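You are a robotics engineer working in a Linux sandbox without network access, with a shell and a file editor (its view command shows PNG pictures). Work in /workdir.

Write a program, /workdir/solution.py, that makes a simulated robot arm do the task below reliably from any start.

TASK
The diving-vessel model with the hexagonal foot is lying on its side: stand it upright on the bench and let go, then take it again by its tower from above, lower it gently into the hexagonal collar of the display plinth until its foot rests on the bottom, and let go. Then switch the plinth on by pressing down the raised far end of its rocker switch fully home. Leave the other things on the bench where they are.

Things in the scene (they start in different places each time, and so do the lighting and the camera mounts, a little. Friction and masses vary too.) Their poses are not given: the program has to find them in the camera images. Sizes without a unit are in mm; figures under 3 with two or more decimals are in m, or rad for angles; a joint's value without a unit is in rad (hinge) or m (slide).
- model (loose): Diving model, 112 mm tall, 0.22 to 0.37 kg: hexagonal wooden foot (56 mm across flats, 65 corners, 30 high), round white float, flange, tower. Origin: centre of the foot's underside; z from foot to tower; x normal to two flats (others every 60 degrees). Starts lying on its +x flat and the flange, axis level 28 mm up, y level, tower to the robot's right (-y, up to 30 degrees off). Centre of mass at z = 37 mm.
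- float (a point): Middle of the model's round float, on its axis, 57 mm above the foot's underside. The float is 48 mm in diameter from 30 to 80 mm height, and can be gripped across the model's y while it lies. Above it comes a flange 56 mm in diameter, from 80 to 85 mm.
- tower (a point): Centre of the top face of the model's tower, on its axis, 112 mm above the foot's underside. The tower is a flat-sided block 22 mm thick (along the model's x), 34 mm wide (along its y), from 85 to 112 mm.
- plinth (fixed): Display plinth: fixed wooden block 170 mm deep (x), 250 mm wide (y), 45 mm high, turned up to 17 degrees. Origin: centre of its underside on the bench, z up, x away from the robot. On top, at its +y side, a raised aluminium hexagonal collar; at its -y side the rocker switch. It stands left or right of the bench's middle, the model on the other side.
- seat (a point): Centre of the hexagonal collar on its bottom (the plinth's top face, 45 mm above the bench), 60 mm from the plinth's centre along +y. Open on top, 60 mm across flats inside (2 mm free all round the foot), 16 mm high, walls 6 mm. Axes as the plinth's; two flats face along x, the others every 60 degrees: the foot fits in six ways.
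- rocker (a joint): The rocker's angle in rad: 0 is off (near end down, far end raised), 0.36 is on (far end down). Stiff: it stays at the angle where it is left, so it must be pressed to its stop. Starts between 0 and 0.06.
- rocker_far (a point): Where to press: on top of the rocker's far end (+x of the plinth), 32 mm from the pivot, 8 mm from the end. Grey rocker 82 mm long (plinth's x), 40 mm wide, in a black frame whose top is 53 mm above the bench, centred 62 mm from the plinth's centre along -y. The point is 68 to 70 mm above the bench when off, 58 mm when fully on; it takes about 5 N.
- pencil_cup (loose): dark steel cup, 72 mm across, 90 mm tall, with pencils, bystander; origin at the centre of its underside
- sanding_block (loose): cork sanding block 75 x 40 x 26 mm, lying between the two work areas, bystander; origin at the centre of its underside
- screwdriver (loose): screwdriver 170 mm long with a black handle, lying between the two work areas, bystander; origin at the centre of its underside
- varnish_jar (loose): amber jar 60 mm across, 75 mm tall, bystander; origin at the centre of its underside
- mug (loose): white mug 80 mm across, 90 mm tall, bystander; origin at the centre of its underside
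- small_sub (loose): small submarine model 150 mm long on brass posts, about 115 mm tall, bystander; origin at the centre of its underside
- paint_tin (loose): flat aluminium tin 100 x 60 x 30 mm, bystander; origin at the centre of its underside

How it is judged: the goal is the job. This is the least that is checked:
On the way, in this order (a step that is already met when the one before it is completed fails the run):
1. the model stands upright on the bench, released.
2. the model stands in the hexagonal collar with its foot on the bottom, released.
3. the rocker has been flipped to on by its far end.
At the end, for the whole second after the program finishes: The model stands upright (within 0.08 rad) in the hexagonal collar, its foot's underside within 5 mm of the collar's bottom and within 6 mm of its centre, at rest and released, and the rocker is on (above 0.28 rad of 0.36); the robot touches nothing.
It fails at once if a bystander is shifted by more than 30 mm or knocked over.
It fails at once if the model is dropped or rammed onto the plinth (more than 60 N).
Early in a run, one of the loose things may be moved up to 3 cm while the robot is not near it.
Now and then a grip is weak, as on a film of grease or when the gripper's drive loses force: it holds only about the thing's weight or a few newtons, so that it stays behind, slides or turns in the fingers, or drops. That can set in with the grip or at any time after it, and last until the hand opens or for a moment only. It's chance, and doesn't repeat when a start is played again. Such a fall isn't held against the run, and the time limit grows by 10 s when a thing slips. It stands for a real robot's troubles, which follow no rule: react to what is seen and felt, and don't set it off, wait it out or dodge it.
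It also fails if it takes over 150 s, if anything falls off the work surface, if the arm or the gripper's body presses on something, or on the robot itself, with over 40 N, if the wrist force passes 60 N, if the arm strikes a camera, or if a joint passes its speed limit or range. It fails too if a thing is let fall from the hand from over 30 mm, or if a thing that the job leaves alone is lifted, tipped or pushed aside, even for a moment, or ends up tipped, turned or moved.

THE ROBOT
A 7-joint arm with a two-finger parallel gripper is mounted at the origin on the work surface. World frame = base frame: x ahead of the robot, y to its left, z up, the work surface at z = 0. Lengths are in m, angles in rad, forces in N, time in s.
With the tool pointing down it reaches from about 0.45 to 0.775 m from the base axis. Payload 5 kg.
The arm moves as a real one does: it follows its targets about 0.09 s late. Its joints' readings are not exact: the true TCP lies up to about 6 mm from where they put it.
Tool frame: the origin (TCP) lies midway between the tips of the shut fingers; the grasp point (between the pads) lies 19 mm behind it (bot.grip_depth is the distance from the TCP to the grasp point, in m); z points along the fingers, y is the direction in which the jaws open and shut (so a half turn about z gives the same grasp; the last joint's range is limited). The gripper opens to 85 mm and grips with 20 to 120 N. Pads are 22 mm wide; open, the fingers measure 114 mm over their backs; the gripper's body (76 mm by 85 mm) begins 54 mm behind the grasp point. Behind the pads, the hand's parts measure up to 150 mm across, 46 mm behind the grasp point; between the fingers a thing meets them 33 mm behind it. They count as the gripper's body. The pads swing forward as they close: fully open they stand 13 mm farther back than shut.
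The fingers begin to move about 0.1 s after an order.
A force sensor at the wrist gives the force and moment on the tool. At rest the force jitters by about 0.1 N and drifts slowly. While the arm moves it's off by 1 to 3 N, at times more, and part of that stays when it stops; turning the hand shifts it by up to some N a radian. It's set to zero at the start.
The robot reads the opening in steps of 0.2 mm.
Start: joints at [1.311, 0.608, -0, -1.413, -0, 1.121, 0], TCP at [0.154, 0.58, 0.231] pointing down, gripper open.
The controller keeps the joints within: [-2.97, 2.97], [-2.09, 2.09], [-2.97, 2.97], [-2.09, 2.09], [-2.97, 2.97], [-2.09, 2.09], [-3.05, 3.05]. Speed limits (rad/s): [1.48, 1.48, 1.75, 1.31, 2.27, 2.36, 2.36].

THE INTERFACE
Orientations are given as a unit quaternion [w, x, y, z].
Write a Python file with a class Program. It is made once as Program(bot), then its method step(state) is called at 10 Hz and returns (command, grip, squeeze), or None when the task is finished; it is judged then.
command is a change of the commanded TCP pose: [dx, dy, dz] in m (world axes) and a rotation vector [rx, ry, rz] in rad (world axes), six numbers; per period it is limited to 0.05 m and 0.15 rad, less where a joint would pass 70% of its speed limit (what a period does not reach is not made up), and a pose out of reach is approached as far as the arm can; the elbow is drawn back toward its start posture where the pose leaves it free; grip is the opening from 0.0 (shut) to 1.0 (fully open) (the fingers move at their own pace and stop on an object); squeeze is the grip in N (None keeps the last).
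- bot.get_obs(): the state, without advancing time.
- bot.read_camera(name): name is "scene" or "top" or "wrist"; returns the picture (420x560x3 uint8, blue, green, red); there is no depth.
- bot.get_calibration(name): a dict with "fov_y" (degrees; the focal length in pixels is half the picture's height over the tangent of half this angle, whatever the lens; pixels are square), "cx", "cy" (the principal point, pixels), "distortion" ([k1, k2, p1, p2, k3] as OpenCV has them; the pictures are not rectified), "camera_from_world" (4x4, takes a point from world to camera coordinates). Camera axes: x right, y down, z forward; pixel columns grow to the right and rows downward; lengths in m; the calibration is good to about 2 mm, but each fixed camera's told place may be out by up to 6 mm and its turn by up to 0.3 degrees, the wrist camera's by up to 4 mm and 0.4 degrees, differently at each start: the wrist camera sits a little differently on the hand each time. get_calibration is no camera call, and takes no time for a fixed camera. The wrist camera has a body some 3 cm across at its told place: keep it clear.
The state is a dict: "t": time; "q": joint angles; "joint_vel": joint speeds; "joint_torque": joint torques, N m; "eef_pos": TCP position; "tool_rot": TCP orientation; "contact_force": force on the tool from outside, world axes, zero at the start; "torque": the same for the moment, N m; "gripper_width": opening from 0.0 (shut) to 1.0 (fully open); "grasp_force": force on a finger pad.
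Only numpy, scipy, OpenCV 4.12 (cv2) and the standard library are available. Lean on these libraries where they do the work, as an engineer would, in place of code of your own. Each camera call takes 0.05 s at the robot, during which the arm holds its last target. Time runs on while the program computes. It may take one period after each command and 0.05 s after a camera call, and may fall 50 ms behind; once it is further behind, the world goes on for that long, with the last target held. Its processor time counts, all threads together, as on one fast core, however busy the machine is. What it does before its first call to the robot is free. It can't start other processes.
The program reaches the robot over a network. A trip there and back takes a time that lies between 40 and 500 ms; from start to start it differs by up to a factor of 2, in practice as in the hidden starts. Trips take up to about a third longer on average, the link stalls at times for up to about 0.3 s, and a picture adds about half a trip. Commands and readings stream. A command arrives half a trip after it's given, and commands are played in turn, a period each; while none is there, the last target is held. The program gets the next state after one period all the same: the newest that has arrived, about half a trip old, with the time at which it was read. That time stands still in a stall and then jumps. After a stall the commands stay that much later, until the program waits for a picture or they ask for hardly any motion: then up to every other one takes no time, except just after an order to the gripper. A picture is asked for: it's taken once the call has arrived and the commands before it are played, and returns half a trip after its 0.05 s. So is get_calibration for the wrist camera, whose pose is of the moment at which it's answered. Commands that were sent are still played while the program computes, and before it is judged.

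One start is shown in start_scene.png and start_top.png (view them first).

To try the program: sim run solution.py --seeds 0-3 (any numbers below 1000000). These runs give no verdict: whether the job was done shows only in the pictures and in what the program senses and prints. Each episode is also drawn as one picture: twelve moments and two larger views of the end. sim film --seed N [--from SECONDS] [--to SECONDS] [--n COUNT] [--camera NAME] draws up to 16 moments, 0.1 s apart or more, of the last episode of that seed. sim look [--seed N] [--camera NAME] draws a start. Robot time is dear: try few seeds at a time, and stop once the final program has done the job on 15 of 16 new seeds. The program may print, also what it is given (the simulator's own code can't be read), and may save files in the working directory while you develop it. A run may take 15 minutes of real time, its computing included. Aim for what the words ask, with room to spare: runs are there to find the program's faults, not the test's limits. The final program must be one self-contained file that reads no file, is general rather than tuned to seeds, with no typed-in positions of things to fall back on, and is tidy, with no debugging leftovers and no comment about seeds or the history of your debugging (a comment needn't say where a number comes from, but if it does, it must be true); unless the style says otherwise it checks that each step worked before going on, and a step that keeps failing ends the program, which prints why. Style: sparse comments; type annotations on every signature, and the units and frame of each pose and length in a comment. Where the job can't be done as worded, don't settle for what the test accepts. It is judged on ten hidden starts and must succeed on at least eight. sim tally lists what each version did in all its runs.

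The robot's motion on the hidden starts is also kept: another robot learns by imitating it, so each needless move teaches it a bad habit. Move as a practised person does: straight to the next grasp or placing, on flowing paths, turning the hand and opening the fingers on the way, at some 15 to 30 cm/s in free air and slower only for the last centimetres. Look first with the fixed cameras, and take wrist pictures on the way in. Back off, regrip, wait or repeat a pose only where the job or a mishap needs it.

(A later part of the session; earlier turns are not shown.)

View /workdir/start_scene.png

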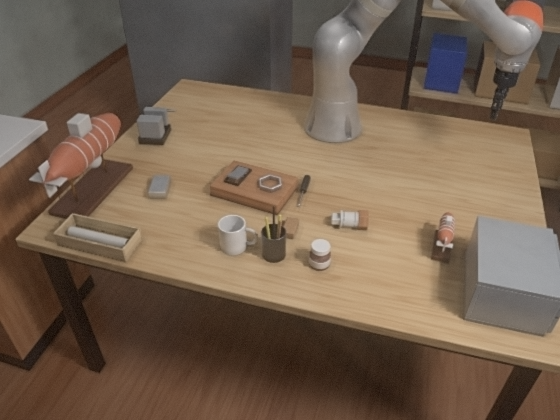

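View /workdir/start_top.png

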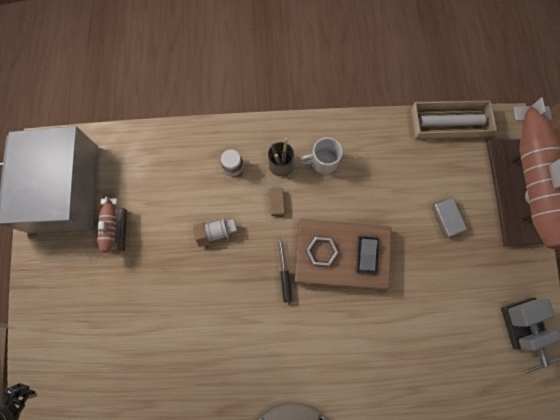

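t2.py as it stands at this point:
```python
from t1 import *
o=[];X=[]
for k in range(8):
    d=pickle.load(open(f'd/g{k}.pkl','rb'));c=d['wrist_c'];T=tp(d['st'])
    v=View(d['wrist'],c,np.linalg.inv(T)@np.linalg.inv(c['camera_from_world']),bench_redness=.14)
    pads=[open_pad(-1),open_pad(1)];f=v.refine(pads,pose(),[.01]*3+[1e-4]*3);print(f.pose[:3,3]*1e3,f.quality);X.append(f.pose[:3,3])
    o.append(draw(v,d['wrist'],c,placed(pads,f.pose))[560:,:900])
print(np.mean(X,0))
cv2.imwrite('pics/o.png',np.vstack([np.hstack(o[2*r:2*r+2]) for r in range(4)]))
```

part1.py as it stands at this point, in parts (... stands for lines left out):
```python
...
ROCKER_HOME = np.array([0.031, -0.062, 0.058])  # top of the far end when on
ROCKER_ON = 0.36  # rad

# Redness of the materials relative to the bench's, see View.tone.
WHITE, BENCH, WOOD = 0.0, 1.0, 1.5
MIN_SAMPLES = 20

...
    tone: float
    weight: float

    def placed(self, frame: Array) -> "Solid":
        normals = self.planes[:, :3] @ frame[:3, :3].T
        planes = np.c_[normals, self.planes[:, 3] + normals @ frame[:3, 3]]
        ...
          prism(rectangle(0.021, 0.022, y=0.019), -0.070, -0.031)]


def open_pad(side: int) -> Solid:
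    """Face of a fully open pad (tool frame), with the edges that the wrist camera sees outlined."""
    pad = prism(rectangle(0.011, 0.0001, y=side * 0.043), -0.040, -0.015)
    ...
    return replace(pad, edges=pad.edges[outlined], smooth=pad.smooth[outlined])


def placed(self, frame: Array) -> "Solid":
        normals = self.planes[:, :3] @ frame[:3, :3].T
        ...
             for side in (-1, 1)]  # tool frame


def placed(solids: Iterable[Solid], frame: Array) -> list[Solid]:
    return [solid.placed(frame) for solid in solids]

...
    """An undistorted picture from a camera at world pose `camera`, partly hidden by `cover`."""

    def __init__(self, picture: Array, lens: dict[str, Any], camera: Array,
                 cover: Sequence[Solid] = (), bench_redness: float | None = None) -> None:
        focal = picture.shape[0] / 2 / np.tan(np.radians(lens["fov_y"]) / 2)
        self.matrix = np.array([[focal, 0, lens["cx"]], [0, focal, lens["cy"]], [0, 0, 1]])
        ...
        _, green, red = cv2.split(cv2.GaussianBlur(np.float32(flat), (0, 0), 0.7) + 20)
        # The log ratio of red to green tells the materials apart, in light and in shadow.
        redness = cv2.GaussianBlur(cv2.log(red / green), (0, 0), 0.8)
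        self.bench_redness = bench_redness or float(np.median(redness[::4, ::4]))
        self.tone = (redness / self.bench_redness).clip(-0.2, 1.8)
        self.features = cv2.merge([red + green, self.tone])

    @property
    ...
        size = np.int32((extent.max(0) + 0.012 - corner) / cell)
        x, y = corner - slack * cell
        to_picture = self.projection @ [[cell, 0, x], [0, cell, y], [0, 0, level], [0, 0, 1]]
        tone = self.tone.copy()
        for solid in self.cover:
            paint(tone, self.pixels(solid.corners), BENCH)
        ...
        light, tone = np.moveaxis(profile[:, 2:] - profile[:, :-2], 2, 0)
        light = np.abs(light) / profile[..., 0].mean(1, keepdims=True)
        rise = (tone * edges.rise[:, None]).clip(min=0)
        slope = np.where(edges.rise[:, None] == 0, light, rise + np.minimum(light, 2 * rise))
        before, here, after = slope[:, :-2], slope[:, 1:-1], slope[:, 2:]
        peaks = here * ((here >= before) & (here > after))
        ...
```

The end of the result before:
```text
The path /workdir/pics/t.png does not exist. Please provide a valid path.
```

```bash
cd /workdir; python3 - <<'E'
s=open('part1.py').read()
a=s.index('def placed(self, frame',s.index('def open_pad'));b=s.index('def placed(solids')
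s=s[:a]+s[b:]
open('part1.py','w').write(s)
E
python3 t2.py; python3 t3.py
```

View /workdir/pics/w.png

View /workdir/pics/t.png

```text
[-2.5421  0.3752  0.4397] 0.9347679907914096
[ 0.4701 -0.098  -1.6649] 0.9362624031886227
[-0.7068 -2.4274 -1.9489] 0.8130858747875446
[-1.7128  1.2279 -1.4871] 0.9462345057231182
[ 0.3343 -1.0858 -0.9054] 0.9494117937630212
[3.2251 0.8215 1.7851] 0.9617609397237251
[-0.1454  0.9564 -2.3069] 0.9526913098978612
[1.3034 0.3825 2.0047] 0.9549960596274667
[ 0.      0.     -0.0005]
s [0.5723 0.1965 0.028 ] [-0.2955 -0.9553  0.    ] -0.300 q0.92
pre [0.5742 0.1954 0.0293] [-0.3319 -0.9433  0.0118] -0.338 q0.77
0.04109371499999992
up [0.5447 0.1693 0.0443] [0.1533 0.0606 0.9863] 0.019 q0.55
s [0.542 0.174 0.   ] [0. 0. 1.] 3.142 q0.94
tower [0.5427 0.1756 0.0043] [0.0009 0.0057 1.    ] -3.069 q0.76
held [0.5436 0.1759 0.0051] [ 0.039  -0.0022  0.9992] -3.118 q0.74
[[ 0.9993 -0.0239 -0.0286  0.0031]
 [-0.0232 -0.9994  0.0266 -0.0035]
 [-0.0292 -0.026  -0.9992  0.0931]
 [ 0.      0.      0.      1.    ]]
hover [ 0.5052 -0.1026  0.0799] [ 0.0339 -0.0252  0.9991] 2.691 q0.72
[[ 0.9989 -0.0334 -0.0331  0.0035]
 [-0.0325 -0.999   0.0295 -0.0036]
 [-0.0341 -0.0283 -0.999   0.093 ]
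 [ 0.      0.      0.      1.    ]]
s [ 0.496 -0.186  0.   ] [0. 0. 1.] 1.611 q0.50
seat [ 0.4961 -0.1829  0.005 ] [-0.0013 -0.0049  1.    ] 1.614 q0.92
s [ 0.496 -0.184  0.   ] [0. 0. 1.] 1.611 q0.73
rocker [ 0.4981 -0.1838  0.0057] [-0.0017  0.0015  1.    ] 1.614 q0.92
[0.55, 0.58, 0.61, 0.55, 0.53, 0.41, 0.38, 0.36, 0.34, 0.31, 0.28, 0.25, 0.25]
```

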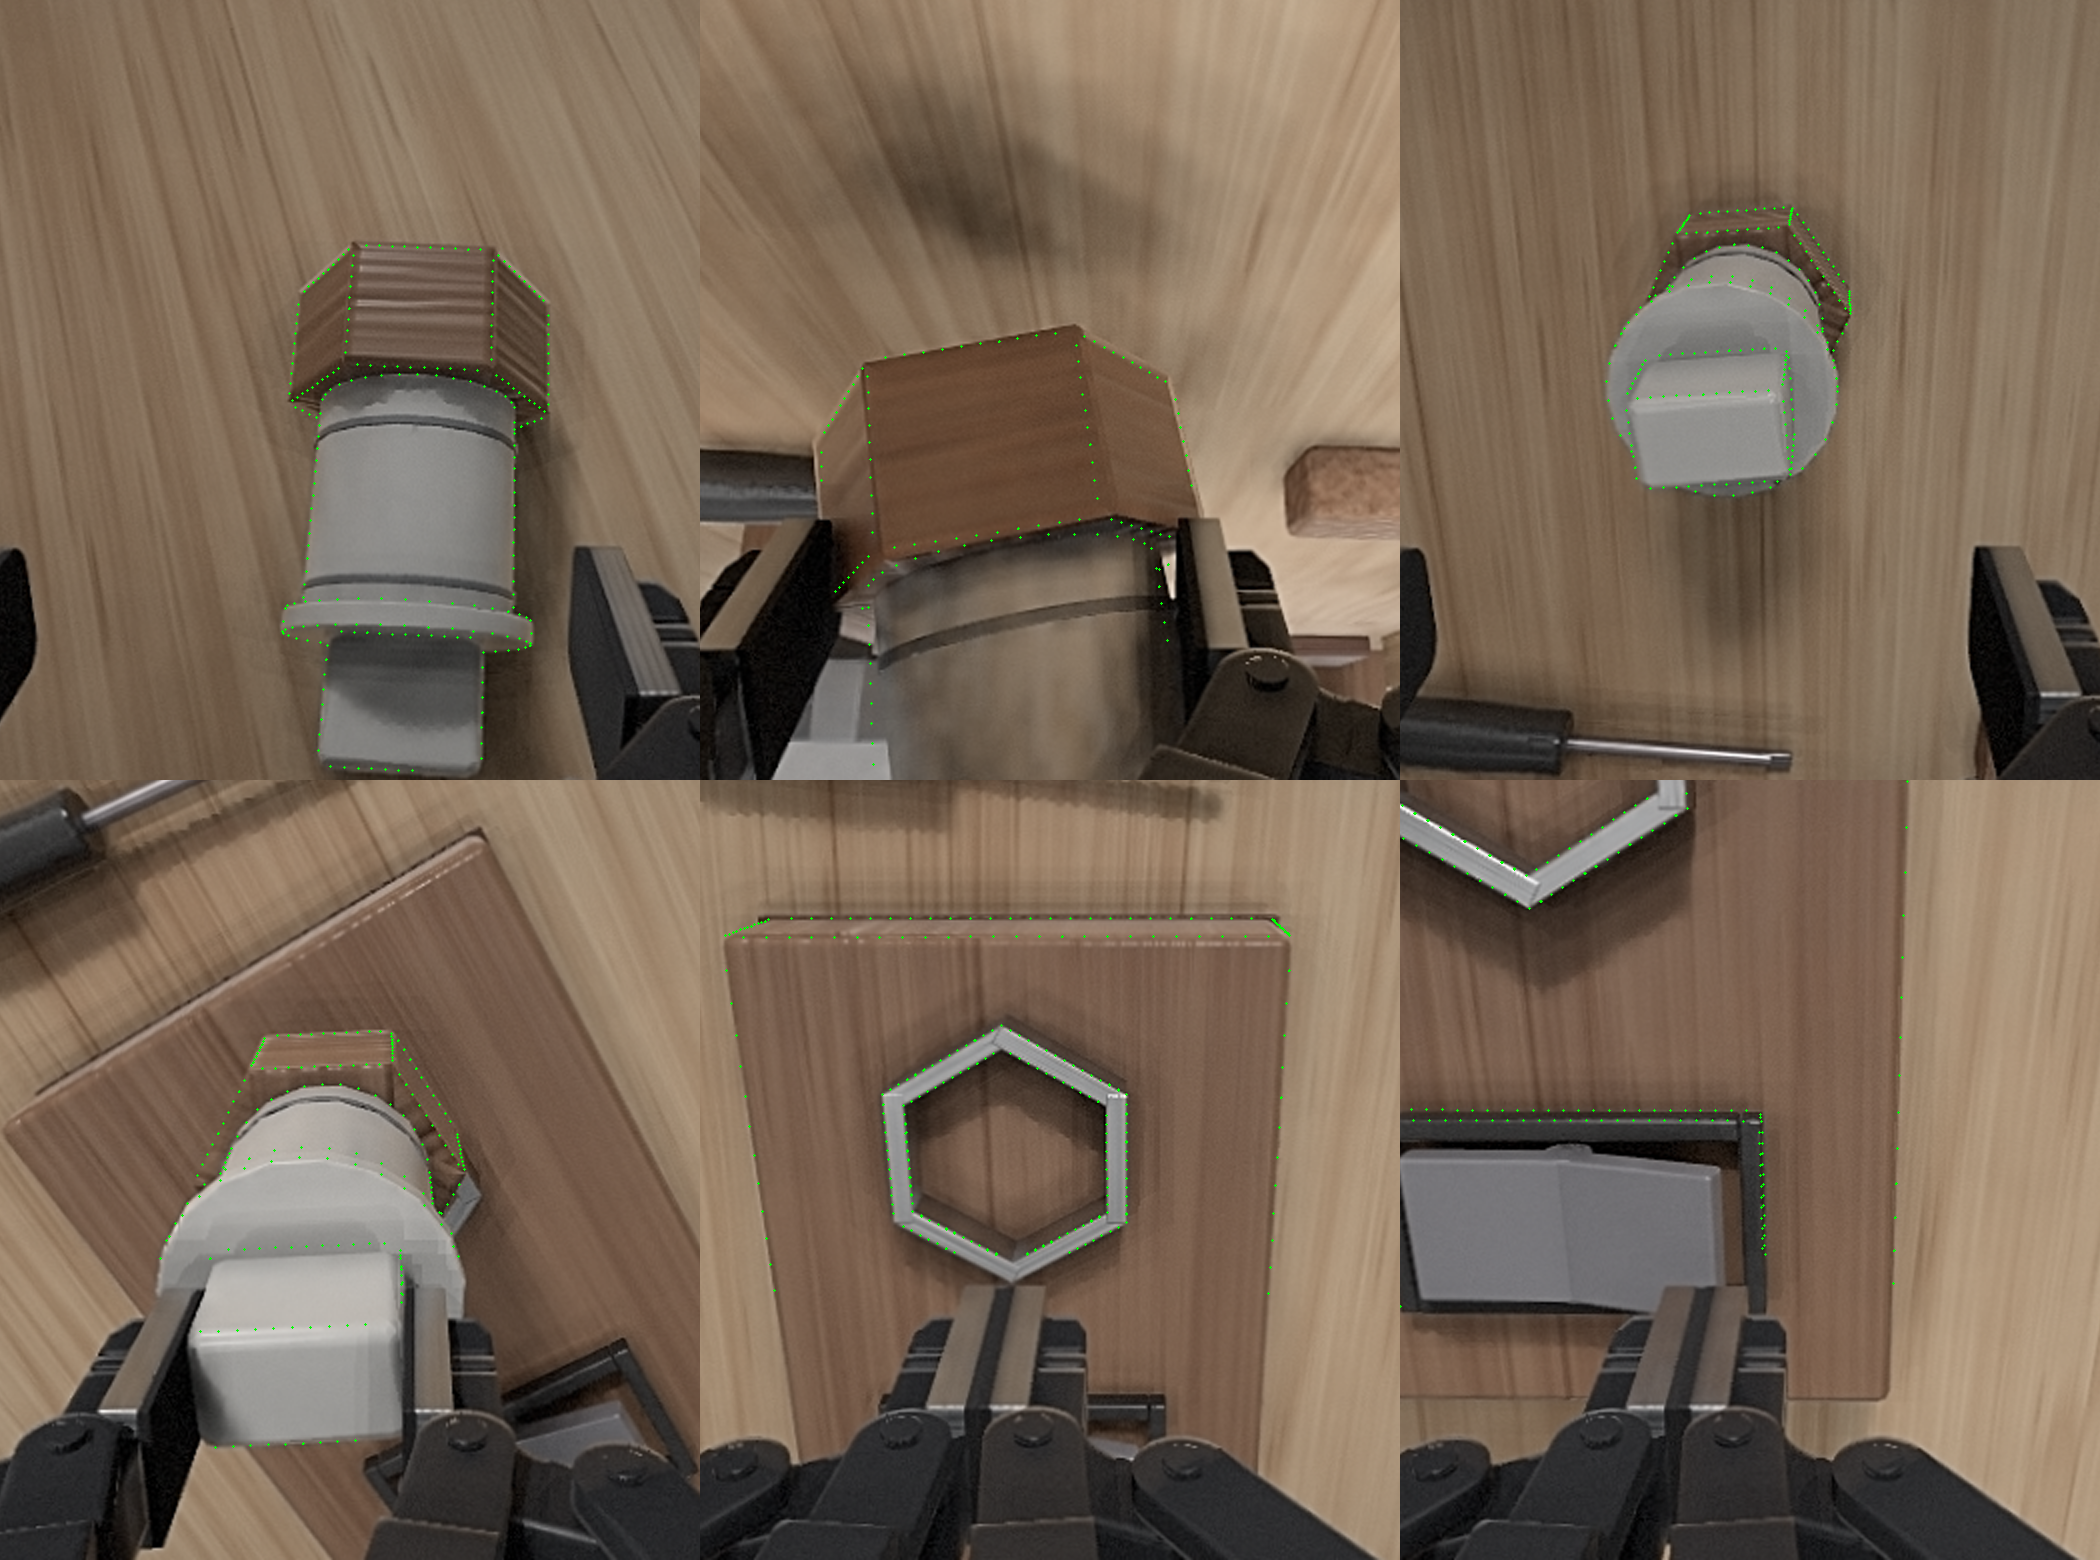

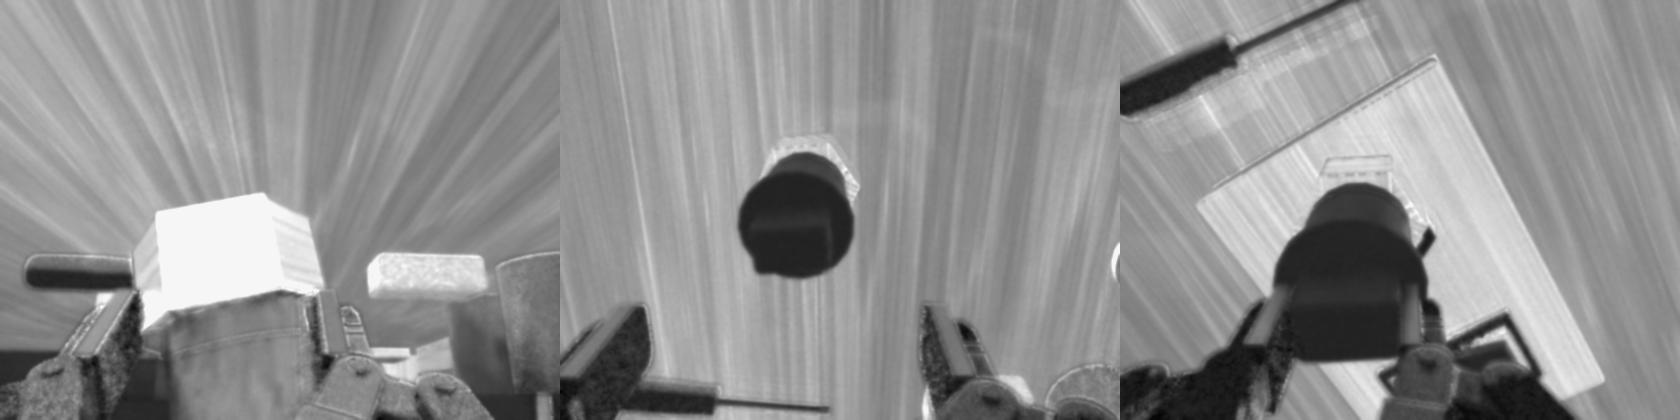

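```bash
cd /workdir; python3 - <<'E'
s=open('part1.py').read()
s=s.replace("cover: Sequence[Solid] = (), bench_redness: float | None = None)","cover: Sequence[Solid] = ())")
s=s.replace('''        self.bench_redness = bench_redness or float(np.median(redness[::4, ::4]))
        self.tone = (redness / self.bench_redness).clip(-0.2, 1.8)
''','''        self.tone = redness / BENCH_REDNESS
''')
s=s.replace("tone = self.tone.copy()","tone = self.tone.clip(-0.2, 1.8)")
s=s.replace("# Redness of the materials relative to the bench's, see View.tone.\n","# Tones: each material's log ratio of red to green, relative to the bench's.\nBENCH_REDNESS = 0.15\n")
s=s.replace("rise + np.minimum(light, 2 * rise))","0.6 * rise + np.minimum(light, 2 * rise))")
open('part1.py','w').write(s)
E
cat > part2.py <<'E'


# ---------------------------------------------------------------- motion

PERIOD = 0.1  # s
FAST, NEAR, SLOW = 0.28, 0.10, 0.035  # m/s
TURN_RATE = 1.1  # rad/s
JOINT_RATES = 0.55 * np.array([1.48, 1.48, 1.75, 1.31, 2.27, 2.36, 2.36])  # rad/s
JOINT_AXES = np.array([[0, 0, 1], [0, 1, 0], [0, 0, 1], [0, -1, 0], [0, 0, 1], [0, 1, 0], [0, 0, 1]])
LINKS = (0.36, 0.0, 0.42, 0.0, 0.40, 0.0, 0.2994)  # m, from each joint to the next or the TCP
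SMOOTHING = np.array([1, 2, 3, 2, 1]) / 9
POINTING_DOWN = Rotation.from_rotvec((np.pi, 0, 0))

Steps = Generator[Array, None, Any]  # yields one command per period


class Waypoint(NamedTuple):
    tool: Array  # TCP pose
    speed: float = FAST  # m/s on the way there


class Mishap(Exception):
    """A step did not work; the model is looked for again and the job taken up from there."""


class Failure(Exception):
    """The job cannot be finished."""


def raised(frame: Array, height: float) -> Array:
    """The pose moved up by `height` (m)."""
    return pose(UP * height) @ frame


def jacobian(joints: Array) -> Array:
    """TCP twist (m, rad, world axes) per rad of each joint."""
    frame, axes, origins = np.eye(4), [], []
    for angle, axis, link in zip(joints, JOINT_AXES, LINKS):
        axes.append(frame[:3, :3] @ axis)
        origins.append(frame[:3, 3])
        frame = frame @ pose(rotvec=axis * angle)
        frame[:3, 3] += frame[:3, 2] * link
    return np.c_[np.cross(axes, frame[:3, 3] - np.array(origins)), axes].T


def within_reach(tool: Array) -> bool:
    """Whether the elbow can bend as far, or as little, as this TCP pose asks."""
    return 0.425 < np.linalg.norm(apply(tool, -UP * LINKS[6]) - UP * LINKS[0]) < 0.79


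def to_polar(tool: Array) -> Array:
    """TCP pose as radius (m), azimuth (rad), height (m), hand yaw from the radial direction (rad)
    and lean (rotation vector). Straight lines in these stay within the arm's reach and range."""
    x, y, z = tool[:3, 3]
    azimuth = heading((x, y))
    local = Rotation.from_rotvec(-UP * azimuth) * Rotation.from_matrix(tool[:3, :3]) * POINTING_DOWN
    quaternion = local.as_quat()
    yaw = wrap(2 * np.arctan2(quaternion[2], quaternion[3]))
    return np.r_[np.hypot(x, y), azimuth, z, yaw, (Rotation.from_rotvec(-UP * yaw) * local).as_rotvec()]


def polar_twists(path: Array) -> Array:
    """Changes of position (m) and rotation vectors (rad), world axes, between polar poses."""
    radius, azimuth, height, yaw = path[:, :4].T
    positions = np.c_[radius * np.cos(azimuth), radius * np.sin(azimuth), height]
    turns = Rotation.from_rotvec(np.outer(azimuth + yaw, UP)) * Rotation.from_rotvec(path[:, 4:])
    return np.c_[np.diff(positions, axis=0), (turns[1:] * turns[:-1].inv()).as_rotvec()]


def plan(start: Array, joints: Array, waypoints: Sequence[Waypoint]) -> Array:
    """Commands for one rounded path from TCP pose `start`, within the joints' speed limits."""
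    path, times = [to_polar(start)], [0.0]
    for tool, speed in waypoints:
        end = to_polar(tool)
        count = int(np.abs((end - path[-1]) / ([0.03, 0.05, 0.03] + [0.08] * 4)).max()) + 1
        leg = np.linspace(path[-1], end, count + 1)
        for twist in polar_twists(leg):
            change = np.linalg.lstsq(jacobian(joints), twist, rcond=0.01)[0]
            joints = joints + change
            times.append(times[-1] + max(np.linalg.norm(twist[:3]) / speed, 1e-3,
                                         np.linalg.norm(twist[3:]) / TURN_RATE,
                                         np.abs(change / JOINT_RATES).max()))
        path.extend(leg[1:])
    ticks = np.arange(1 - len(SMOOTHING), np.ceil(times[-1] / PERIOD) + len(SMOOTHING)) * PERIOD
    return polar_twists(np.column_stack([np.convolve(np.interp(ticks, times, values), SMOOTHING, "valid")
                                         for values in np.transpose(path)]))


class Arm:
    """Moves, grips and takes wrist pictures; poses are in the world frame as the joints read it."""

    def __init__(self, bot: Any) -> None:
        self.bot = bot
        self.lens = bot.get_calibration("wrist")
        self.state = bot.get_obs()
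        self.target = self.tool  # commanded TCP pose
        self.mount = np.linalg.inv(self.lens["camera_from_world"] @ self.tool)  # tool frame
        self.mount_checked = False
        self.opening, self.squeeze = OPENING, 60.0  # m, N
        self.held_width: float | None = None  # m

    @property
    def tool(self) -> Array:
        turn = Rotation.from_quat(np.roll(self.state["tool_rot"], -1))
        return pose(self.state["eef_pos"], turn.as_rotvec())

    @property
    def width(self) -> float:
        return self.state["gripper_width"] * OPENING

    @property
    def push(self) -> float:
        """Upward force on the hand, N."""
        return float(self.state["contact_force"][2])

    def send(self, twist: Array) -> Steps:
        self.target = pose(twist[:3]) @ turned(self.target, twist[3:], self.target[:3, 3])
        yield twist
        if self.held_width is not None and self.width < self.held_width - 0.012:
            self.held_width = None
            raise Mishap("the model slipped out of the fingers")

    def hold(self, duration: float) -> Steps:
        for _ in range(round(duration / PERIOD)):
            yield from self.send(np.zeros(6))

    def travel(self, *waypoints: Waypoint) -> Steps:
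        """Flow through the waypoints, stopping if the hand runs into something."""
        force = np.linalg.norm(self.state["contact_force"])
        for twist in plan(self.target, self.state["q"], waypoints):
            yield from self.send(twist)
            if np.linalg.norm(self.state["contact_force"]) > max(force, 15.0) + 12.0:
                self.target, back = self.target, self.tool
                yield from self.send(np.r_[back[:3, 3] - self.target[:3, 3], 0, 0, 0])
                raise Mishap("the hand ran into something")

    def feel_down(self, depth: float, force: float, lead: float = 0.0013) -> Steps:
        """Creep down by up to `depth` (m); return whether the upward force rose by `force` (N).

        The readings come late and contacts are stiff, so the command never runs more than `lead`
        (m) ahead of what has been felt.
        """
        start, free, stuck = self.target[2, 3], self.push, 0
        while (height := self.tool[2, 3]) > start - depth:
            if self.push - free > force:
                return True
            step = float(np.clip(lead - min(height, start) + self.target[2, 3], 0, lead / 4.5))
            stuck = stuck + 1 if step < 2e-5 else 0
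            if stuck > 15:
                self.target, stuck = self.tool, 0
            yield from self.send(np.r_[-UP * step, 0, 0, 0])
        return self.push - free > force

    def ease_off(self) -> Steps:
        """Take back what was commanded beyond the height at which the contact was felt."""
        yield from self.send(np.r_[UP * (self.tool[2, 3] - self.target[2, 3]), 0, 0, 0])

    def grasp(self, width: float, squeeze: float) -> Steps:
        """Close with `squeeze` (N) on something `width` (m) wide, and check the grip."""
        self.opening, self.squeeze = 0.0, squeeze
        for _ in range(25):
            yield from self.hold(PERIOD)
            if self.state["grasp_force"] > 0.6 * squeeze or self.width < width - 0.010:
                break
        if abs(self.width - width) > 0.010:
            raise Mishap("the fingers missed the model")
        if self.state["grasp_force"] < 0.6 * squeeze:
            raise Mishap("the grip is weak")
        self.held_width = width

    def release(self, opening: float) -> Steps:
        """Open to `opening` (m) and give the pads time to come clear."""
        self.opening, self.held_width = opening, None
        yield from self.hold(0.4)

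    def look(self) -> View:
        """Take a wrist picture. The first with the hand wide open shows, by the pads, where the
        camera really sits."""
        picture = self.bot.read_camera("wrist")
        self.state = self.bot.get_obs()
        self.target = tool = self.tool
        if not self.mount_checked and self.width > OPENING - 0.001:
            pads = View(picture, self.lens, self.mount).refine(
                [open_pad(-1), open_pad(1)], pose(), [0.01] * 3 + [1e-4] * 3)
            if pads.quality > 0.6 and np.linalg.norm(pads.pose[:3, 3]) < 0.007:
                self.mount, self.mount_checked = pose(-pads.pose[:3, 3]) @ self.mount, True
        return View(picture, self.lens, tool @ self.mount, fingers(tool, self.width))


# ---------------------------------------------------------------- the job

GOOD_FIT, FAIR_FIT = 0.62, 0.5
RESTING = (0.008, 0.008, 0.008, 0.02, 0.02, 0.15)  # spreads for View.refine
LOOSE = (0.01, 0.01, 0.01, 0.2, 0.2, 0.2)
FIXED = (0.008, 0.008, 0.008, 0.005, 0.005, 0.05)
FLOAT_LEANS = (0.66, 0.60, 0.54, 0.48)  # rad, of the hand as it takes the lying model
FLOAT_DEPTH = 0.010  # m, TCP past the model's axis
TOWER_GRIP_Z = 0.090  # m, TCP in the model frame
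LOOK_Z = 0.135  # m, TCP in the model frame
HOVER = 0.020  # m, model above the bench before it is put down
CARRY = 0.095  # m, model above the bench on the way
MAX_MISHAPS = 5


def centre_of(model: Array) -> Array:
    """World point (m) on the model's axis where the float is gripped."""
    return apply(model, UP * FLOAT_Z)


def lowest(model: Array) -> float:
    """World height (m) of the model's lowest point."""
    return min(apply(model, solid.corners)[:, 2].min() for solid in MODEL)


def is_standing(model: Array) -> bool:
    return tilt(model) < 0.75


def aligned(model: Array, axis: Array) -> Array:
    """The model's pose turned about its float so that its z lies along the world `axis`."""
    turn = Rotation.align_vectors([axis], [model[:3, 2]])[0]
    return turned(model, turn.as_rotvec(), centre_of(model))


def best_of(fits: Iterable[Fit]) -> Fit:
    return max(fits, key=lambda fit: fit.quality)


class Program:
    def __init__(self, bot: Any) -> None:
        self.bot = bot
        self.arm = Arm(bot)
        self.model = self.plinth = pose()  # latest estimates
        self.home = np.zeros(3)  # m, world: where the float was found, a clear place on the bench
        self.bench = 0.0  # m, the bench's height as the arm reads it
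        self.in_hand = pose()  # the model's pose in the tool frame
        self.steps = self.run()

    def step(self, state: dict[str, Any]) -> tuple[Array, float, float] | None:
        self.arm.state = state
        try:
            command = next(self.steps)
        except StopIteration:
            return None
        except Failure as failure:
            print(f"Gave up: {failure}.")
            return None
        return command, self.arm.opening / OPENING, self.arm.squeeze

    def run(self) -> Steps:
        self.survey()
        lost, mishaps = False, 0
        for _ in range(4 * MAX_MISHAPS):
            try:
                if lost:
                    yield from self.recover()
                    lost = False
                view = yield from self.inspect()
                if self.is_seated():
                    yield from self.switch_on(view)
                    print("Done: the model stands in the collar and the plinth is on.")
                    return
                if is_standing(self.model):
                    yield from self.seat()
                else:
                    yield from self.stand_up()
            except Mishap as mishap:
                print(f"At {self.arm.state['t']:.1f} s: {mishap}.")
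                lost, mishaps = True, mishaps + 1
                if mishaps > MAX_MISHAPS:
                    raise Failure(f"too many mishaps, the last being that {mishap}") from mishap
        raise Failure("the model does not stay where it is put")

    # Finding things.

    def fixed_view(self, name: str) -> View:
        lens = self.bot.get_calibration(name)
        return View(self.bot.read_camera(name), lens, np.linalg.inv(lens["camera_from_world"]))

    def survey(self) -> None:
        """Find the plinth and the lying model anywhere in the arm's reach, from above."""
        middle, reach = np.array([0.6, 0.0, 0.0]), (0.18, 0.38)  # m, world
        for _ in range(3):
            view = self.fixed_view("top")
            plinth = view.search(PLINTH, [pose(middle, UP * yaw) for yaw in np.arange(-0.32, 0.33, 0.04)],
                                 reach, 0.05)[0]
            model = view.search(MODEL, [lying(middle + UP * FOOT_APOTHEM, yaw - np.pi / 2)
                                        for yaw in np.arange(-0.7, 0.71, 0.1)], reach, 0.03)[0]
            if min(plinth.quality, model.quality) > 0.55:
                self.plinth, self.model, self.home = plinth.pose, model.pose, centre_of(model.pose)
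                return
        raise Failure("the top camera does not show both the model and the plinth")

    def over_plinth(self, point: Array, margin: float = 0.0) -> bool:
        local = apply(np.linalg.inv(self.plinth), point)
        return bool((np.abs(local[:2]) < PLINTH_HALF + margin).all())

    def is_seated(self) -> bool:
        offset = apply(np.linalg.inv(self.plinth), self.model[:3, 3]) - SEAT
        return bool(np.linalg.norm(offset) < 0.007 and tilt(self.model) < 0.07)

    def fit_model(self, view: View, guess: Array, spread: Vector) -> Fit:
        near = self.over_plinth(centre_of(guess), 0.12)
        return view.refine(MODEL, guess, spread, placed(PLINTH, self.plinth) if near else ())

    def find_nearby(self, view: View) -> Fit:
        """The model, if it rests as believed or has been shifted a few centimetres."""
        centre = centre_of(self.model)
        fit = self.fit_model(view, self.model, RESTING)
        if fit.quality > GOOD_FIT and is_standing(self.model):
            return fit
        guesses = [turned(self.model, UP * yaw, centre) for yaw in np.arange(-0.4, 0.41, 0.1)]
        match = view.search(MODEL, guesses, (0.05, 0.05), centre[2])[0]
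        return best_of([fit, self.fit_model(view, match.pose, RESTING)])

    def find_anywhere(self, view: View) -> Fit:
        """The model, standing or lying any way round, on the bench or the plinth."""
        eye, axis = view.camera[:3, 3], view.camera[:3, 2]
        fits = [Fit(self.model, 0.0)]
        for floor in (self.bench, self.plinth[2, 3] + PLINTH_TOP + 0.005):
            spot = eye + axis * (floor - eye[2]) / axis[2]
            if floor > self.bench and not self.over_plinth(spot, 0.2):
                continue
            shifts = [np.array([x, y, 0]) for x in (-0.1, 0, 0.1) for y in (-0.1, 0, 0.1)]
            standing = [view.search(MODEL, [pose(spot + shift)], (0.06, 0.06), floor + 0.06)[0]
                        for shift in shifts]
            fallen = view.search(MODEL, [lying(spot + UP * FOOT_APOTHEM, yaw)
                                         for yaw in np.arange(24) * np.pi / 12], (0.2, 0.2), floor + 0.03)
            for matches in (standing, fallen):
                for match in sorted(matches, key=lambda fit: -fit.quality)[:2]:
                    fits.append(self.fit_model(view, match.pose, LOOSE))
        rough = sorted(fits, key=lambda fit: -fit.quality)[:2]
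        return best_of(self.fit_model(view, fit.pose @ pose(rotvec=UP * roll), LOOSE)
                       for fit in rough for roll in np.arange(6) * np.pi / 6)

    def find_plinth(self, view: View, model: Array) -> None:
        others = placed(MODEL, model)
        fit = view.refine(PLINTH, self.plinth, FIXED, others)
        if fit.quality < 0.8:
            starts = [pose((x, y, 0)) @ self.plinth for x in (-0.007, 0.007) for y in (-0.007, 0.007)]
            fit = best_of([fit, *(view.refine(PLINTH, start, FIXED, others) for start in starts)])
        if fit.quality < FAIR_FIT:
            raise Mishap("the plinth is not to be seen")
        self.plinth = fit.pose

    def find_in_hand(self, view: View) -> bool:
        """Update the held model's pose; return whether it was recognised."""
        tool = self.arm.tool
        expected, pinch = tool @ self.in_hand, apply(tool, -UP * FLOAT_DEPTH)
        fit = self.fit_model(view, expected, (0.005, 0.005, 0.005, 0.06, 0.06, 0.06))
        if fit.quality < GOOD_FIT:
            slipped = [turned(raised(expected, -slide), tool[:3, 1] * swing, pinch)
                       for slide in (0, 0.008, 0.016) for swing in np.arange(-0.9, 0.91, 0.3)]
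            fit = best_of([fit, *(self.fit_model(view, guess, LOOSE) for guess in slipped)])
        if fit.quality < FAIR_FIT:
            return False
        self.model, self.in_hand = fit.pose, np.linalg.inv(tool) @ fit.pose
        return True

    def inspect(self) -> Steps:
        """Go to just short of the next grasp and measure the model's pose; return the view."""
        for _ in range(3):
            believed = self.model
            yield from self.arm.travel(Waypoint(self.look_pose()))
            view = self.arm.look()
            fit = self.find_nearby(view)
            if fit.quality < GOOD_FIT:
                fit = best_of([fit, self.find_anywhere(view)])
            if fit.quality < FAIR_FIT:
                break
            self.model = fit.pose
            if self.over_plinth(self.model[:3, 3]):
                self.find_plinth(view, self.model)
            elif abs(lowest(self.model)) < 0.01:
                self.bench = centre_of(self.model)[2] - (FLOAT_Z if is_standing(self.model) else FOOT_APOTHEM)
            if (np.linalg.norm(centre_of(self.model) - centre_of(believed)) < 0.05
                    and self.model[:3, 2] @ believed[:3, 2] > 0.85):
                return view
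            yield from self.arm.travel(Waypoint(raised(self.arm.target, 0.05)))
        raise Mishap("the model is not where it should be")

    def recover(self) -> Steps:
        """Get the hand empty and clear, and look for the model from higher up."""
        arm = self.arm
        if arm.held_width is not None:
            yield from self.put_back()
        elif arm.width > 0.015:
            yield from arm.release(OPENING)
        arm.opening = OPENING
        yaw = heading(arm.target[:3, 3]) + np.clip(to_polar(arm.target)[3], -1.8, 1.8)
        spot = np.r_[arm.tool[:2, 3], 0.0]
        for place, height in ((spot, 0.22), ((spot + self.home) / 2, 0.32), (self.plinth[:3, 3], 0.32)):
            above = hand_pose(np.r_[place[:2], height], yaw)
            yield from arm.travel(Waypoint(raised(arm.target, np.clip(0.16 - arm.target[2, 3], 0, 0.04))),
                                  Waypoint(above))
            fit = self.find_anywhere(arm.look())
            if fit.quality > FAIR_FIT:
                self.model = fit.pose
                return
        raise Failure("the model cannot be found")

    # Choosing grasps.

    def float_grasp(self) -> tuple[float, float]:
        """Hand yaw and lean (rad) for the lying model. No lean means that it must be laid straight first."""
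        centre, yaw = centre_of(self.model), heading(-self.model[:3, 2])
        local = wrap(yaw - heading(centre))
        if np.linalg.norm(centre - self.home) < 0.06 and 0.4 < local < 2.7:
            for lean in FLOAT_LEANS:
                if within_reach(raised(hand_pose(centre, yaw, lean, FLOAT_DEPTH), 0.015)):
                    return yaw, lean
        return heading(centre) + wrap(local, np.pi), 0.0

    def tower_grasp(self) -> Array:
        """TCP pose across the tower's width, the way round that asks less of the wrist."""
        model = self.model if tilt(self.model) > 0.07 else aligned(self.model, UP)
        options = [model @ hand_pose(UP * TOWER_GRIP_Z, yaw) for yaw in (0, np.pi)]
        now = to_polar(self.arm.target)[3]
        return min(options, key=lambda tool: abs(to_polar(tool)[3] - 0.5 * now))

    def look_pose(self) -> Array:
        if is_standing(self.model):
            return self.tower_grasp() @ pose(UP * (TOWER_GRIP_Z - LOOK_Z))
        yaw, lean = self.float_grasp()
        point = centre_of(self.model) + UP * 0.075 + self.model[:3, 2] * 0.04 * lean
        return hand_pose(point, yaw, 0.65 * lean)

    # Doing the job.

    def take(self, tool: Array, width: float, squeeze: float) -> Steps:
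        """Come down to TCP pose `tool` and close on a part of the model `width` (m) wide."""
        if not within_reach(tool):
            raise Failure("the model is out of reach")
        self.arm.opening = min(width + 0.028, OPENING)
        yield from self.arm.travel(Waypoint(raised(tool, 0.025), 0.2), Waypoint(tool, NEAR))
        self.in_hand = np.linalg.inv(tool) @ self.model
        yield from self.arm.grasp(width, squeeze)

    def holding(self, model: Array) -> Array:
        """TCP pose that puts the held model at pose `model`."""
        return model @ np.linalg.inv(self.in_hand)

    def stand_up(self) -> Steps:
        """Take the float with the hand leaning one way, and stand the model up as it leans the other.

        A model that has fallen awkwardly is only laid straight, where it was first found.
        """
        yaw, lean = self.float_grasp()
        centre = centre_of(self.model)
        tool = hand_pose(centre, yaw, lean, FLOAT_DEPTH)
        yield from self.take(tool, FLOAT_WIDTH, 60.0)
        if lean:
            axis = UP
            yaw = heading(centre) + np.clip(wrap(yaw - heading(centre)), 1.6, 1.95)
            end = hand_pose(np.r_[centre[:2], self.bench + HOVER + FLOAT_Z], yaw, lean - np.pi / 2, FLOAT_DEPTH)
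            way = [Waypoint(raised(tool, 0.035), 0.15)]
        else:
            yaw, side = heading(self.home) + np.pi / 2, np.sign(-tool[:3, 0] @ self.model[:3, 2])
            axis = -np.array([np.cos(yaw), np.sin(yaw), 0])
            end = hand_pose(self.home + UP * HOVER, yaw + (side < 0) * np.pi, 0.0, FLOAT_DEPTH)
            way = [Waypoint(raised(step, CARRY + FOOT_APOTHEM - step[2, 3]), 0.2) for step in (tool, end)]
        yield from self.arm.travel(*way, Waypoint(end))
        yield from self.put_down(axis)

    def put_down(self, axis: Array) -> Steps:
        """Set the hovering model on the bench with its z along the world `axis`, and let go."""
        arm, margin = self.arm, 0.003  # m, how far the bench's height may be out
        for _ in range(3):
            if not self.find_in_hand(arm.look()):
                yield from arm.feel_down(HOVER + 0.005, 2.5, 0.0025)
                break
            goal = aligned(self.model, axis)
            if tilt(self.holding(goal) @ pose(rotvec=(np.pi, 0, 0))) > 1.15:
                goal = self.model
            goal = raised(goal, self.bench - lowest(goal))
            if goal[:3, 2] @ self.model[:3, 2] > np.cos(0.15):
                yield from arm.travel(Waypoint(self.holding(raised(goal, margin)), 0.06))
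                self.model = goal
                if not (yield from arm.feel_down(margin + 0.008, 2.0)):
                    print("The bench was not felt under the model.")
                break
            yield from arm.travel(Waypoint(self.holding(raised(goal, HOVER)), NEAR))
        else:
            yield from arm.feel_down(HOVER + 0.005, 2.5, 0.0025)
        yield from arm.ease_off()
        yield from arm.release(0.078)

    def put_back(self) -> Steps:
        """After a mishap with the model still in the hand: set it down in the clear place."""
        arm = self.arm
        model = arm.target @ self.in_hand
        shift = np.r_[(self.home - centre_of(model))[:2], 0]
        high = raised(arm.target, max(CARRY - lowest(model), 0))
        way = [Waypoint(high, NEAR), Waypoint(pose(shift) @ high)] if np.linalg.norm(shift) > 0.06 else []
        end = pose(shift + UP * (self.bench + HOVER - lowest(model))) @ arm.target
        yield from arm.travel(*way, Waypoint(end, NEAR))
        yield from self.put_down(UP if is_standing(model) else model[:3, 2])

    def seat_pose(self) -> Array:
        """Of the six ways the held model fits the collar, the one with tool x along the plinth's x."""
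        options = [self.plinth @ pose(SEAT, UP * yaw) for yaw in np.arange(6) * np.pi / 3]
        return max(options, key=lambda model: self.holding(model)[:3, 0] @ self.plinth[:3, 0])

    def seat(self) -> Steps:
        """Take the tower from above, carry the model over and lower it into the collar."""
        arm, margin = self.arm, 0.0015  # m, how far the collar's height may be out
        tool = self.tower_grasp()
        yield from self.take(tool, TOWER_WIDTH, 50.0)
        # The model stops short of the collar, so that the picture shows the two side by side.
        side = np.sign((self.model[:3, 3] - self.seat_pose()[:3, 3]) @ self.plinth[:3, 1])
        beside = pose(self.plinth[:3, 1] * side * 0.085 + UP * (CARRY - PLINTH_TOP))
        climb = max(CARRY - 0.02 - self.model[2, 3], 0.03)
        yield from arm.travel(Waypoint(raised(tool, climb), 0.2), Waypoint(beside @ self.holding(self.seat_pose())))
        for _ in range(3):
            view = arm.look()
            if not self.find_in_hand(view):
                raise Mishap("the model has shifted in the fingers")
            self.find_plinth(view, self.model)
            goal = self.holding(self.seat_pose())
            yield from arm.travel(Waypoint(raised(goal, COLLAR_HEIGHT + 0.018), 0.2),
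                                  Waypoint(raised(goal, COLLAR_HEIGHT + 0.008), NEAR),
                                  Waypoint(raised(goal, COLLAR_HEIGHT + margin), SLOW))
            if not (yield from arm.feel_down(2 * margin, 4.0)):
                yield from arm.travel(Waypoint(raised(goal, margin), SLOW))
                yield from arm.feel_down(margin + 0.004, 2.0)
                yield from arm.ease_off()
                self.model = self.seat_pose()
                yield from arm.release(TOWER_WIDTH + 0.022)
                return
            print("The foot met the collar's rim.")
            yield from arm.travel(Waypoint(raised(goal, COLLAR_HEIGHT + 0.02), NEAR), Waypoint(beside @ goal))
        raise Mishap("the foot does not go into the collar")

    def rocker_angle(self, view: View) -> float:
        """The rocker's angle (rad) that best explains the picture."""
        self.find_plinth(view, self.model)
        others = placed(PLINTH[:1], self.plinth) + placed(MODEL, self.model)
        return max(np.linspace(0, ROCKER_ON, 10),
                   key=lambda angle: view.support(placed(rocker(angle), self.plinth), others))

    def switch_on(self, view: View) -> Steps:
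        """Press the rocker's far end to its stop with the shut fingertips, and back away."""
        arm, margin = self.arm, 0.002  # m, how far the stop's height may be out
        arm.opening, arm.squeeze = 0.0, 40.0
        for _ in range(3):
            home = self.plinth @ hand_pose(ROCKER_HOME, 0.0)
            clear = pose((home - arm.target)[:3, 3] * (0.6, 0.6, 0)) @ arm.target
            yield from arm.travel(Waypoint(clear), Waypoint(raised(home, 0.06)),
                                  Waypoint(raised(home, 0.02), 0.15), Waypoint(raised(home, margin), SLOW))
            stopped = yield from arm.feel_down(margin + 0.005, 12.0, 0.0015)
            yield from arm.travel(Waypoint(raised(home, 0.025), NEAR),
                                  Waypoint(self.plinth @ hand_pose(ROCKER_PIVOT + UP * 0.11, 0.0), 0.2))
            if self.rocker_angle(arm.look()) > 0.25 and stopped:
                return
            print("The rocker is not fully home.")
        raise Failure("the rocker does not stay on")
E
cat > harness.py <<'E'

import pickle as _pk, os as _os
_L={'pics':[],'log':[],'fits':[]}
def _w(cls,name,after):
    f=getattr(cls,name)
    def g(s,*a,**k):
        r=f(s,*a,**k);after(s,r,*a);return r
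    setattr(cls,name,g)
np.set_printoptions(precision=4,suppress=True,linewidth=170)
_vi=View.__init__
def _vinit(s,pic,lens,cam,cover=()):
    _vi(s,pic,lens,cam,cover);s.raw=(pic,lens,cam)
View.__init__=_vinit
def _look(s,v):
    _L['pics'].append(dict(raw=v.raw,tool=s.tool,width=s.width,t=s.state['t']))
    print('look t%.1f'%s.state['t'],'F',s.state['contact_force'].round(1),'w%.1f g%.0f'%(s.width*1e3,s.state['grasp_force']),s.state['q'].round(2),s.mount_checked)
_w(Arm,'look',_look)
def _fit(n):
    def a(s,r,*x):
        P=r.pose if isinstance(r,Fit) else (s.plinth if n=='find_plinth' else s.model)
        q=r.quality if isinstance(r,Fit) else x[0].support(placed(PLINTH,P),placed(MODEL,s.model)) if n=='find_plinth' else x[0].support(placed(MODEL,P),placed(PLINTH,s.plinth))
        _L['pics'][-1][n]=P
        print('   ',n,'q%.2f'%q,P[:3,3],P[:3,2].round(3),'%.3f'%heading(P[:,1]),s.in_hand[:3,3]*1e3 if n=='find_in_hand' else '')
    _w(Program,n,a)
for _n in('find_nearby','find_anywhere','find_plinth','find_in_hand'):_fit(_n)
_w(Program,'rocker_angle',lambda s,r,v:print('    rocker',r,[round(v.support(placed(rocker(a),s.plinth),placed(PLINTH[:1],s.plinth)),2) for a in np.linspace(0,.36,10)]))
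_fd=Arm.feel_down
def _feel(s,*a):
    z=s.target[2,3];t=s.state['t'];f=s.push;r=yield from _fd(s,*a);print('    feel',r,'went %.1f mm in %.1fs, F %.1f->%.1f'%((z-s.tool[2,3])*1e3,s.state['t']-t,f,s.push));return r
Arm.feel_down=_feel
_st=Program.step
def _step(s,state):
    n=len(_L['pics']);r=_st(s,state)
    if r is not None and 'FAULT' in globals(): r=FAULT(s,state,r)
    _L['log'].append((state,s.arm.target,r))
    if r is None or n!=len(_L['pics']):
        _pk.dump(_L,open('/workdir/d/r%d_%d.pkl'%(round(s.home[0]*1e3),round(s.home[1]*1e3)),'wb'))
    if r is None: print('file r%d_%d'%(round(s.home[0]*1e3),round(s.home[1]*1e3)))
    return r
Program.step=_step
E
cat > mk.sh <<'E'
cat part1.py part2.py > solution.py; cat solution.py harness.py > dev.py
E
cat > show.py <<'E'
import sys,pickle
from solution import *
L=pickle.load(open(f'd/{sys.argv[1]}.pkl','rb'));o=[]
for p in L['pics']:
    pic,lens,cam=p['raw'];v=View(pic,lens,cam,fingers(p['tool'],p['width']));k=1.25
    im=cv2.resize(cv2.undistort(pic,v.matrix,lens['distortion']),None,fx=k,fy=k)
    for n,col in(('find_nearby',(0,255,0)),('find_anywhere',(255,0,255)),('find_in_hand',(0,255,255)),('find_plinth',(255,255,0))):
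        if n in p:
            for u in v.edges(placed(PLINTH if n=='find_plinth' else MODEL,p[n]),()).pixels: cv2.circle(im,tuple(np.int32(((u+.5)*k-.5)*16)),12,col,-1,shift=4)
    cv2.putText(im,'%.1f'%p['t'],(5,20),0,.7,(255,255,255));o.append(im)
while len(o)%3:o.append(o[0]*0)
cv2.imwrite('pics/w.png',np.vstack([np.hstack(o[i:i+3]) for i in range(0,len(o),3)]))
E
sh mk.sh; sim run dev.py --seeds 2-3
```

```text
seed 2: stopped at 62.51 s: the force at the wrist passed 60 N (62.51 s, 5.22 s of it while the program computed)
  peaks (forces smoothed over 0.04 s; joint_speed as a share of its limit): {'wrist_N': 62.53, 'joint_speed': 0.57}
  printed:
    look t5.5 F [-0.2 -0.3  0. ] w85.1 g0 [-0.75  0.79  0.17 -1.57  0.38  0.93 -2.05] True
        find_nearby q0.83 [ 0.5578 -0.147   0.0297] [-0.439 -0.898  0.003] -0.455 
    look t10.4 F [ 0.1 -0.1 -3.5] w46.3 g61 [ 0.36  1.12 -0.52 -1.44 -0.43  1.05 -0.92] True
        find_in_hand q0.73 [ 0.5336 -0.1954  0.0204] [-0.005 -0.02   1.   ] -0.307 [45.0014 -0.3669 23.8402]
        feel True went 0.7 mm in 0.8s, F -3.2->3.0
    look t14.3 F [0.1 0.2 0.1] w77.9 g0 [-0.36  0.67  0.   -1.59 -0.    0.88 -1.61] True
        find_nearby q0.82 [ 0.5345 -0.1945  0.003 ] [-0.008  0.001  1.   ] -0.331 
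    look t19.0 F [-0.   0.2 -3.4] w32.9 g50 [ 0.45  0.66 -0.2  -1.48  0.15  1.02  0.45] True
        find_in_hand q0.81 [0.5622 0.1877 0.0933] [0.008 0.008 1.   ] -1.833 [-1.6468  0.8978 91.5604]
        find_plinth q0.90 [0.5622 0.2081 0.0039] [-0.002  0.001  1.   ] 1.317 
        feel False went 3.1 mm in 1.9s, F -3.3->-3.6
        feel True went 3.0 mm in 1.8s, F -3.3->3.2
    look t26.4 F [-0.6 -0.5 -0.7] w55.9 g0 [ 0.44  0.74 -0.02 -1.32  0.01  1.08  0.68] True
        find_nearby q0.77 [0.5764 0.2665 0.0502] [ 0.015 -0.001  1.   ] -1.811 
        find_plinth q0.80 [0.5621 0.2075 0.0075] [-0.005  0.002  1.   ] 1.316 
        feel True went 5.5 mm in 3.2s, F -0.1->13.3
    look t33.3 F [-0.6 -0.5 -0.2] w0.0 g0 [ 0.27  0.61 -0.   -1.59 -0.    0.94  0.52] True
        find_plinth q0.89 [0.5628 0.2073 0.0052] [-0.007  0.002  1.   ] 1.323 
        rocker 0.2 [0.44, 0.52, 0.57, 0.54, 0.56, 0.6, 0.59, 0.58, 0.55, 0.55]
    The rocker is not fully home.
        feel True went 3.3 mm in 1.7s, F -0.4->12.4
    At 37.0 s: the hand ran into something.
    look t38.7 F [-0.2 -0.2 -0.4] w85.1 g0 [ 0.24  0.61 -0.   -1.45  0.    1.09  0.49] True
        find_anywhere q0.64 [0.4729 0.1839 0.0225] [ 0.929 -0.355  0.103] 1.223 
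    look t40.5 F [ 0.1 -0.1 -0.2] w85.1 g0 [ 0.32  0.69 -0.02 -1.67  0.02  0.79  0.66] True
        find_nearby q0.48 [0.4738 0.1795 0.0212] [ 0.928 -0.357  0.104] 1.220 
        find_anywhere q0.42 [ 0.5566  0.1346 -0.0223] [0.021 0.126 0.992] -2.660 
    At 40.5 s: the model is not where it should be.
    look t42.7 F [-0.6 -0.7 -0. ] w85.1 g0 [ 0.31  0.51 -0.01 -1.6   0.01  1.03  0.66] True
        find_anywhere q0.69 [0.6229 0.1239 0.0677] [-0.968  0.25   0.027] 0.422 
    look t44.5 F [-0.4 -0.5  0.1] w85.1 g0 [ 0.23  0.69  0.01 -1.53 -0.01  0.92  0.49] True
        find_nearby q0.34 [0.622  0.1252 0.0612] [-0.965  0.26   0.029] 0.382 
        find_anywhere q0.41 [0.6136 0.1288 0.0408] [-0.951  0.261  0.166] 1.229 
    At 44.5 s: the model is not where it should be.
    look t46.6 F [-0.3 -0.3 -0.6] w85.1 g0 [ 0.23  0.59  0.   -1.47 -0.    1.08  0.49] True
        find_anywhere q0.66 [0.4713 0.1728 0.0286] [ 0.968 -0.251  0.004] 1.317 
    look t48.4 F [ 0.1 -0.2 -0. ] w85.1 g0 [ 0.29  0.68  0.01 -1.67 -0.01  0.79  0.55] True
        find_nearby q0.31 [0.4733 0.1719 0.027 ] [ 0.968 -0.252  0.004] 1.316 
        find_anywhere q0.57 [0.6225 0.1238 0.0556] [-0.962  0.265  0.059] -0.767 
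        find_plinth q0.93 [0.5625 0.208  0.0021] [-0.008  0.002  1.   ] 1.316 
    look t50.7 F [-0.2 -0.6 -0.5] w85.1 g0 [ 0.24  0.7  -0.   -1.53  0.    0.9   0.51] True
        find_nearby q0.35 [0.6197 0.1245 0.0487] [-0.955  0.289  0.061] -0.778 
        find_anywhere q0.49 [0.6192 0.1246 0.052 ] [-0.958  0.254  0.131] -1.821 
    At 50.7 s: the model is not where it should be.
    look t52.9 F [-0.7 -0.9 -0.2] w85.1 g0 [ 0.24  0.59 -0.   -1.47  0.    1.08  0.51] True
        find_anywhere q0.57 [0.471  0.1665 0.0298] [ 0.969 -0.248 -0.007] 1.320 
    look t54.7 F [-0.3 -0.5  0. ] w85.1 g0 [ 0.28  0.68  0.01 -1.68 -0.    0.78  0.54] True
        find_nearby q0.52 [0.4737 0.1747 0.0268] [ 0.966 -0.26  -0.007] 1.308 
        find_anywhere q0.65 [0.6234 0.1295 0.0466] [-0.971  0.23   0.067] 1.308 
        find_plinth q0.92 [0.5625 0.208  0.0022] [-0.009  0.002  1.   ] 1.315 
    look t57.0 F [-0.1 -0.3 -0. ] w85.1 g0 [ 0.24  0.72  0.01 -1.53 -0.    0.89  0.48] True
        find_nearby q0.37 [0.6196 0.1277 0.0452] [-0.962  0.264  0.067] 1.273 
        find_anywhere q0.46 [0.6302 0.1231 0.0686] [-0.947  0.277 -0.162] -1.841 
    At 57.0 s: the model is not where it should be.
    look t59.3 F [-0.5 -0.2 -0. ] w85.1 g0 [ 0.24  0.59  0.   -1.47 -0.    1.08  0.48] True
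        find_anywhere q0.61 [0.4695 0.1703 0.0225] [ 0.966 -0.241  0.088] 1.325 
    look t61.1 F [-0.6 -0.3 -0.2] w85.1 g0 [ 0.29  0.68  0.   -1.68 -0.    0.78  0.54] True
        find_nearby q0.54 [0.4722 0.1699 0.0228] [ 0.965 -0.248  0.086] 1.319 
        find_anywhere q0.51 [0.4733 0.1716 0.0241] [ 0.964 -0.254  0.076] 1.314 
        find_plinth q0.91 [0.5626 0.2079 0.0021] [-0.009  0.001  1.   ] 1.317 
seed 3: stopped at 11.27 s: the force at the wrist passed 60 N (11.27 s, 0.07 s of it while the program computed)
  peaks (forces smoothed over 0.04 s; joint_speed as a share of its limit): {'wrist_N': 60.01, 'joint_speed': 0.54}
  printed:
    look t4.4 F [-0.3  0.1 -0.4] w85.1 g0 [-0.23  0.67  0.32 -1.85  0.41  0.55 -1.6 ] True
        find_nearby q0.77 [0.5743 0.1952 0.0281] [-0.335 -0.942  0.006] -0.341 
    look t9.6 F [-0.2  0.  -3.7] w46.3 g63 [ 0.9   1.1  -0.42 -1.42 -0.53  1.09 -0.86] True
        find_in_hand q0.74 [0.5546 0.1446 0.0192] [0.005 0.015 1.   ] 0.282 [45.1223 -0.7721 23.2439]
        feel True went -1.7 mm in 0.4s, F -3.3->18.8
seed 2 drawn, picture: /workdir/pics/film_13_2.png
seed 3 drawn, picture: /workdir/pics/film_13_3.png
2 run
```

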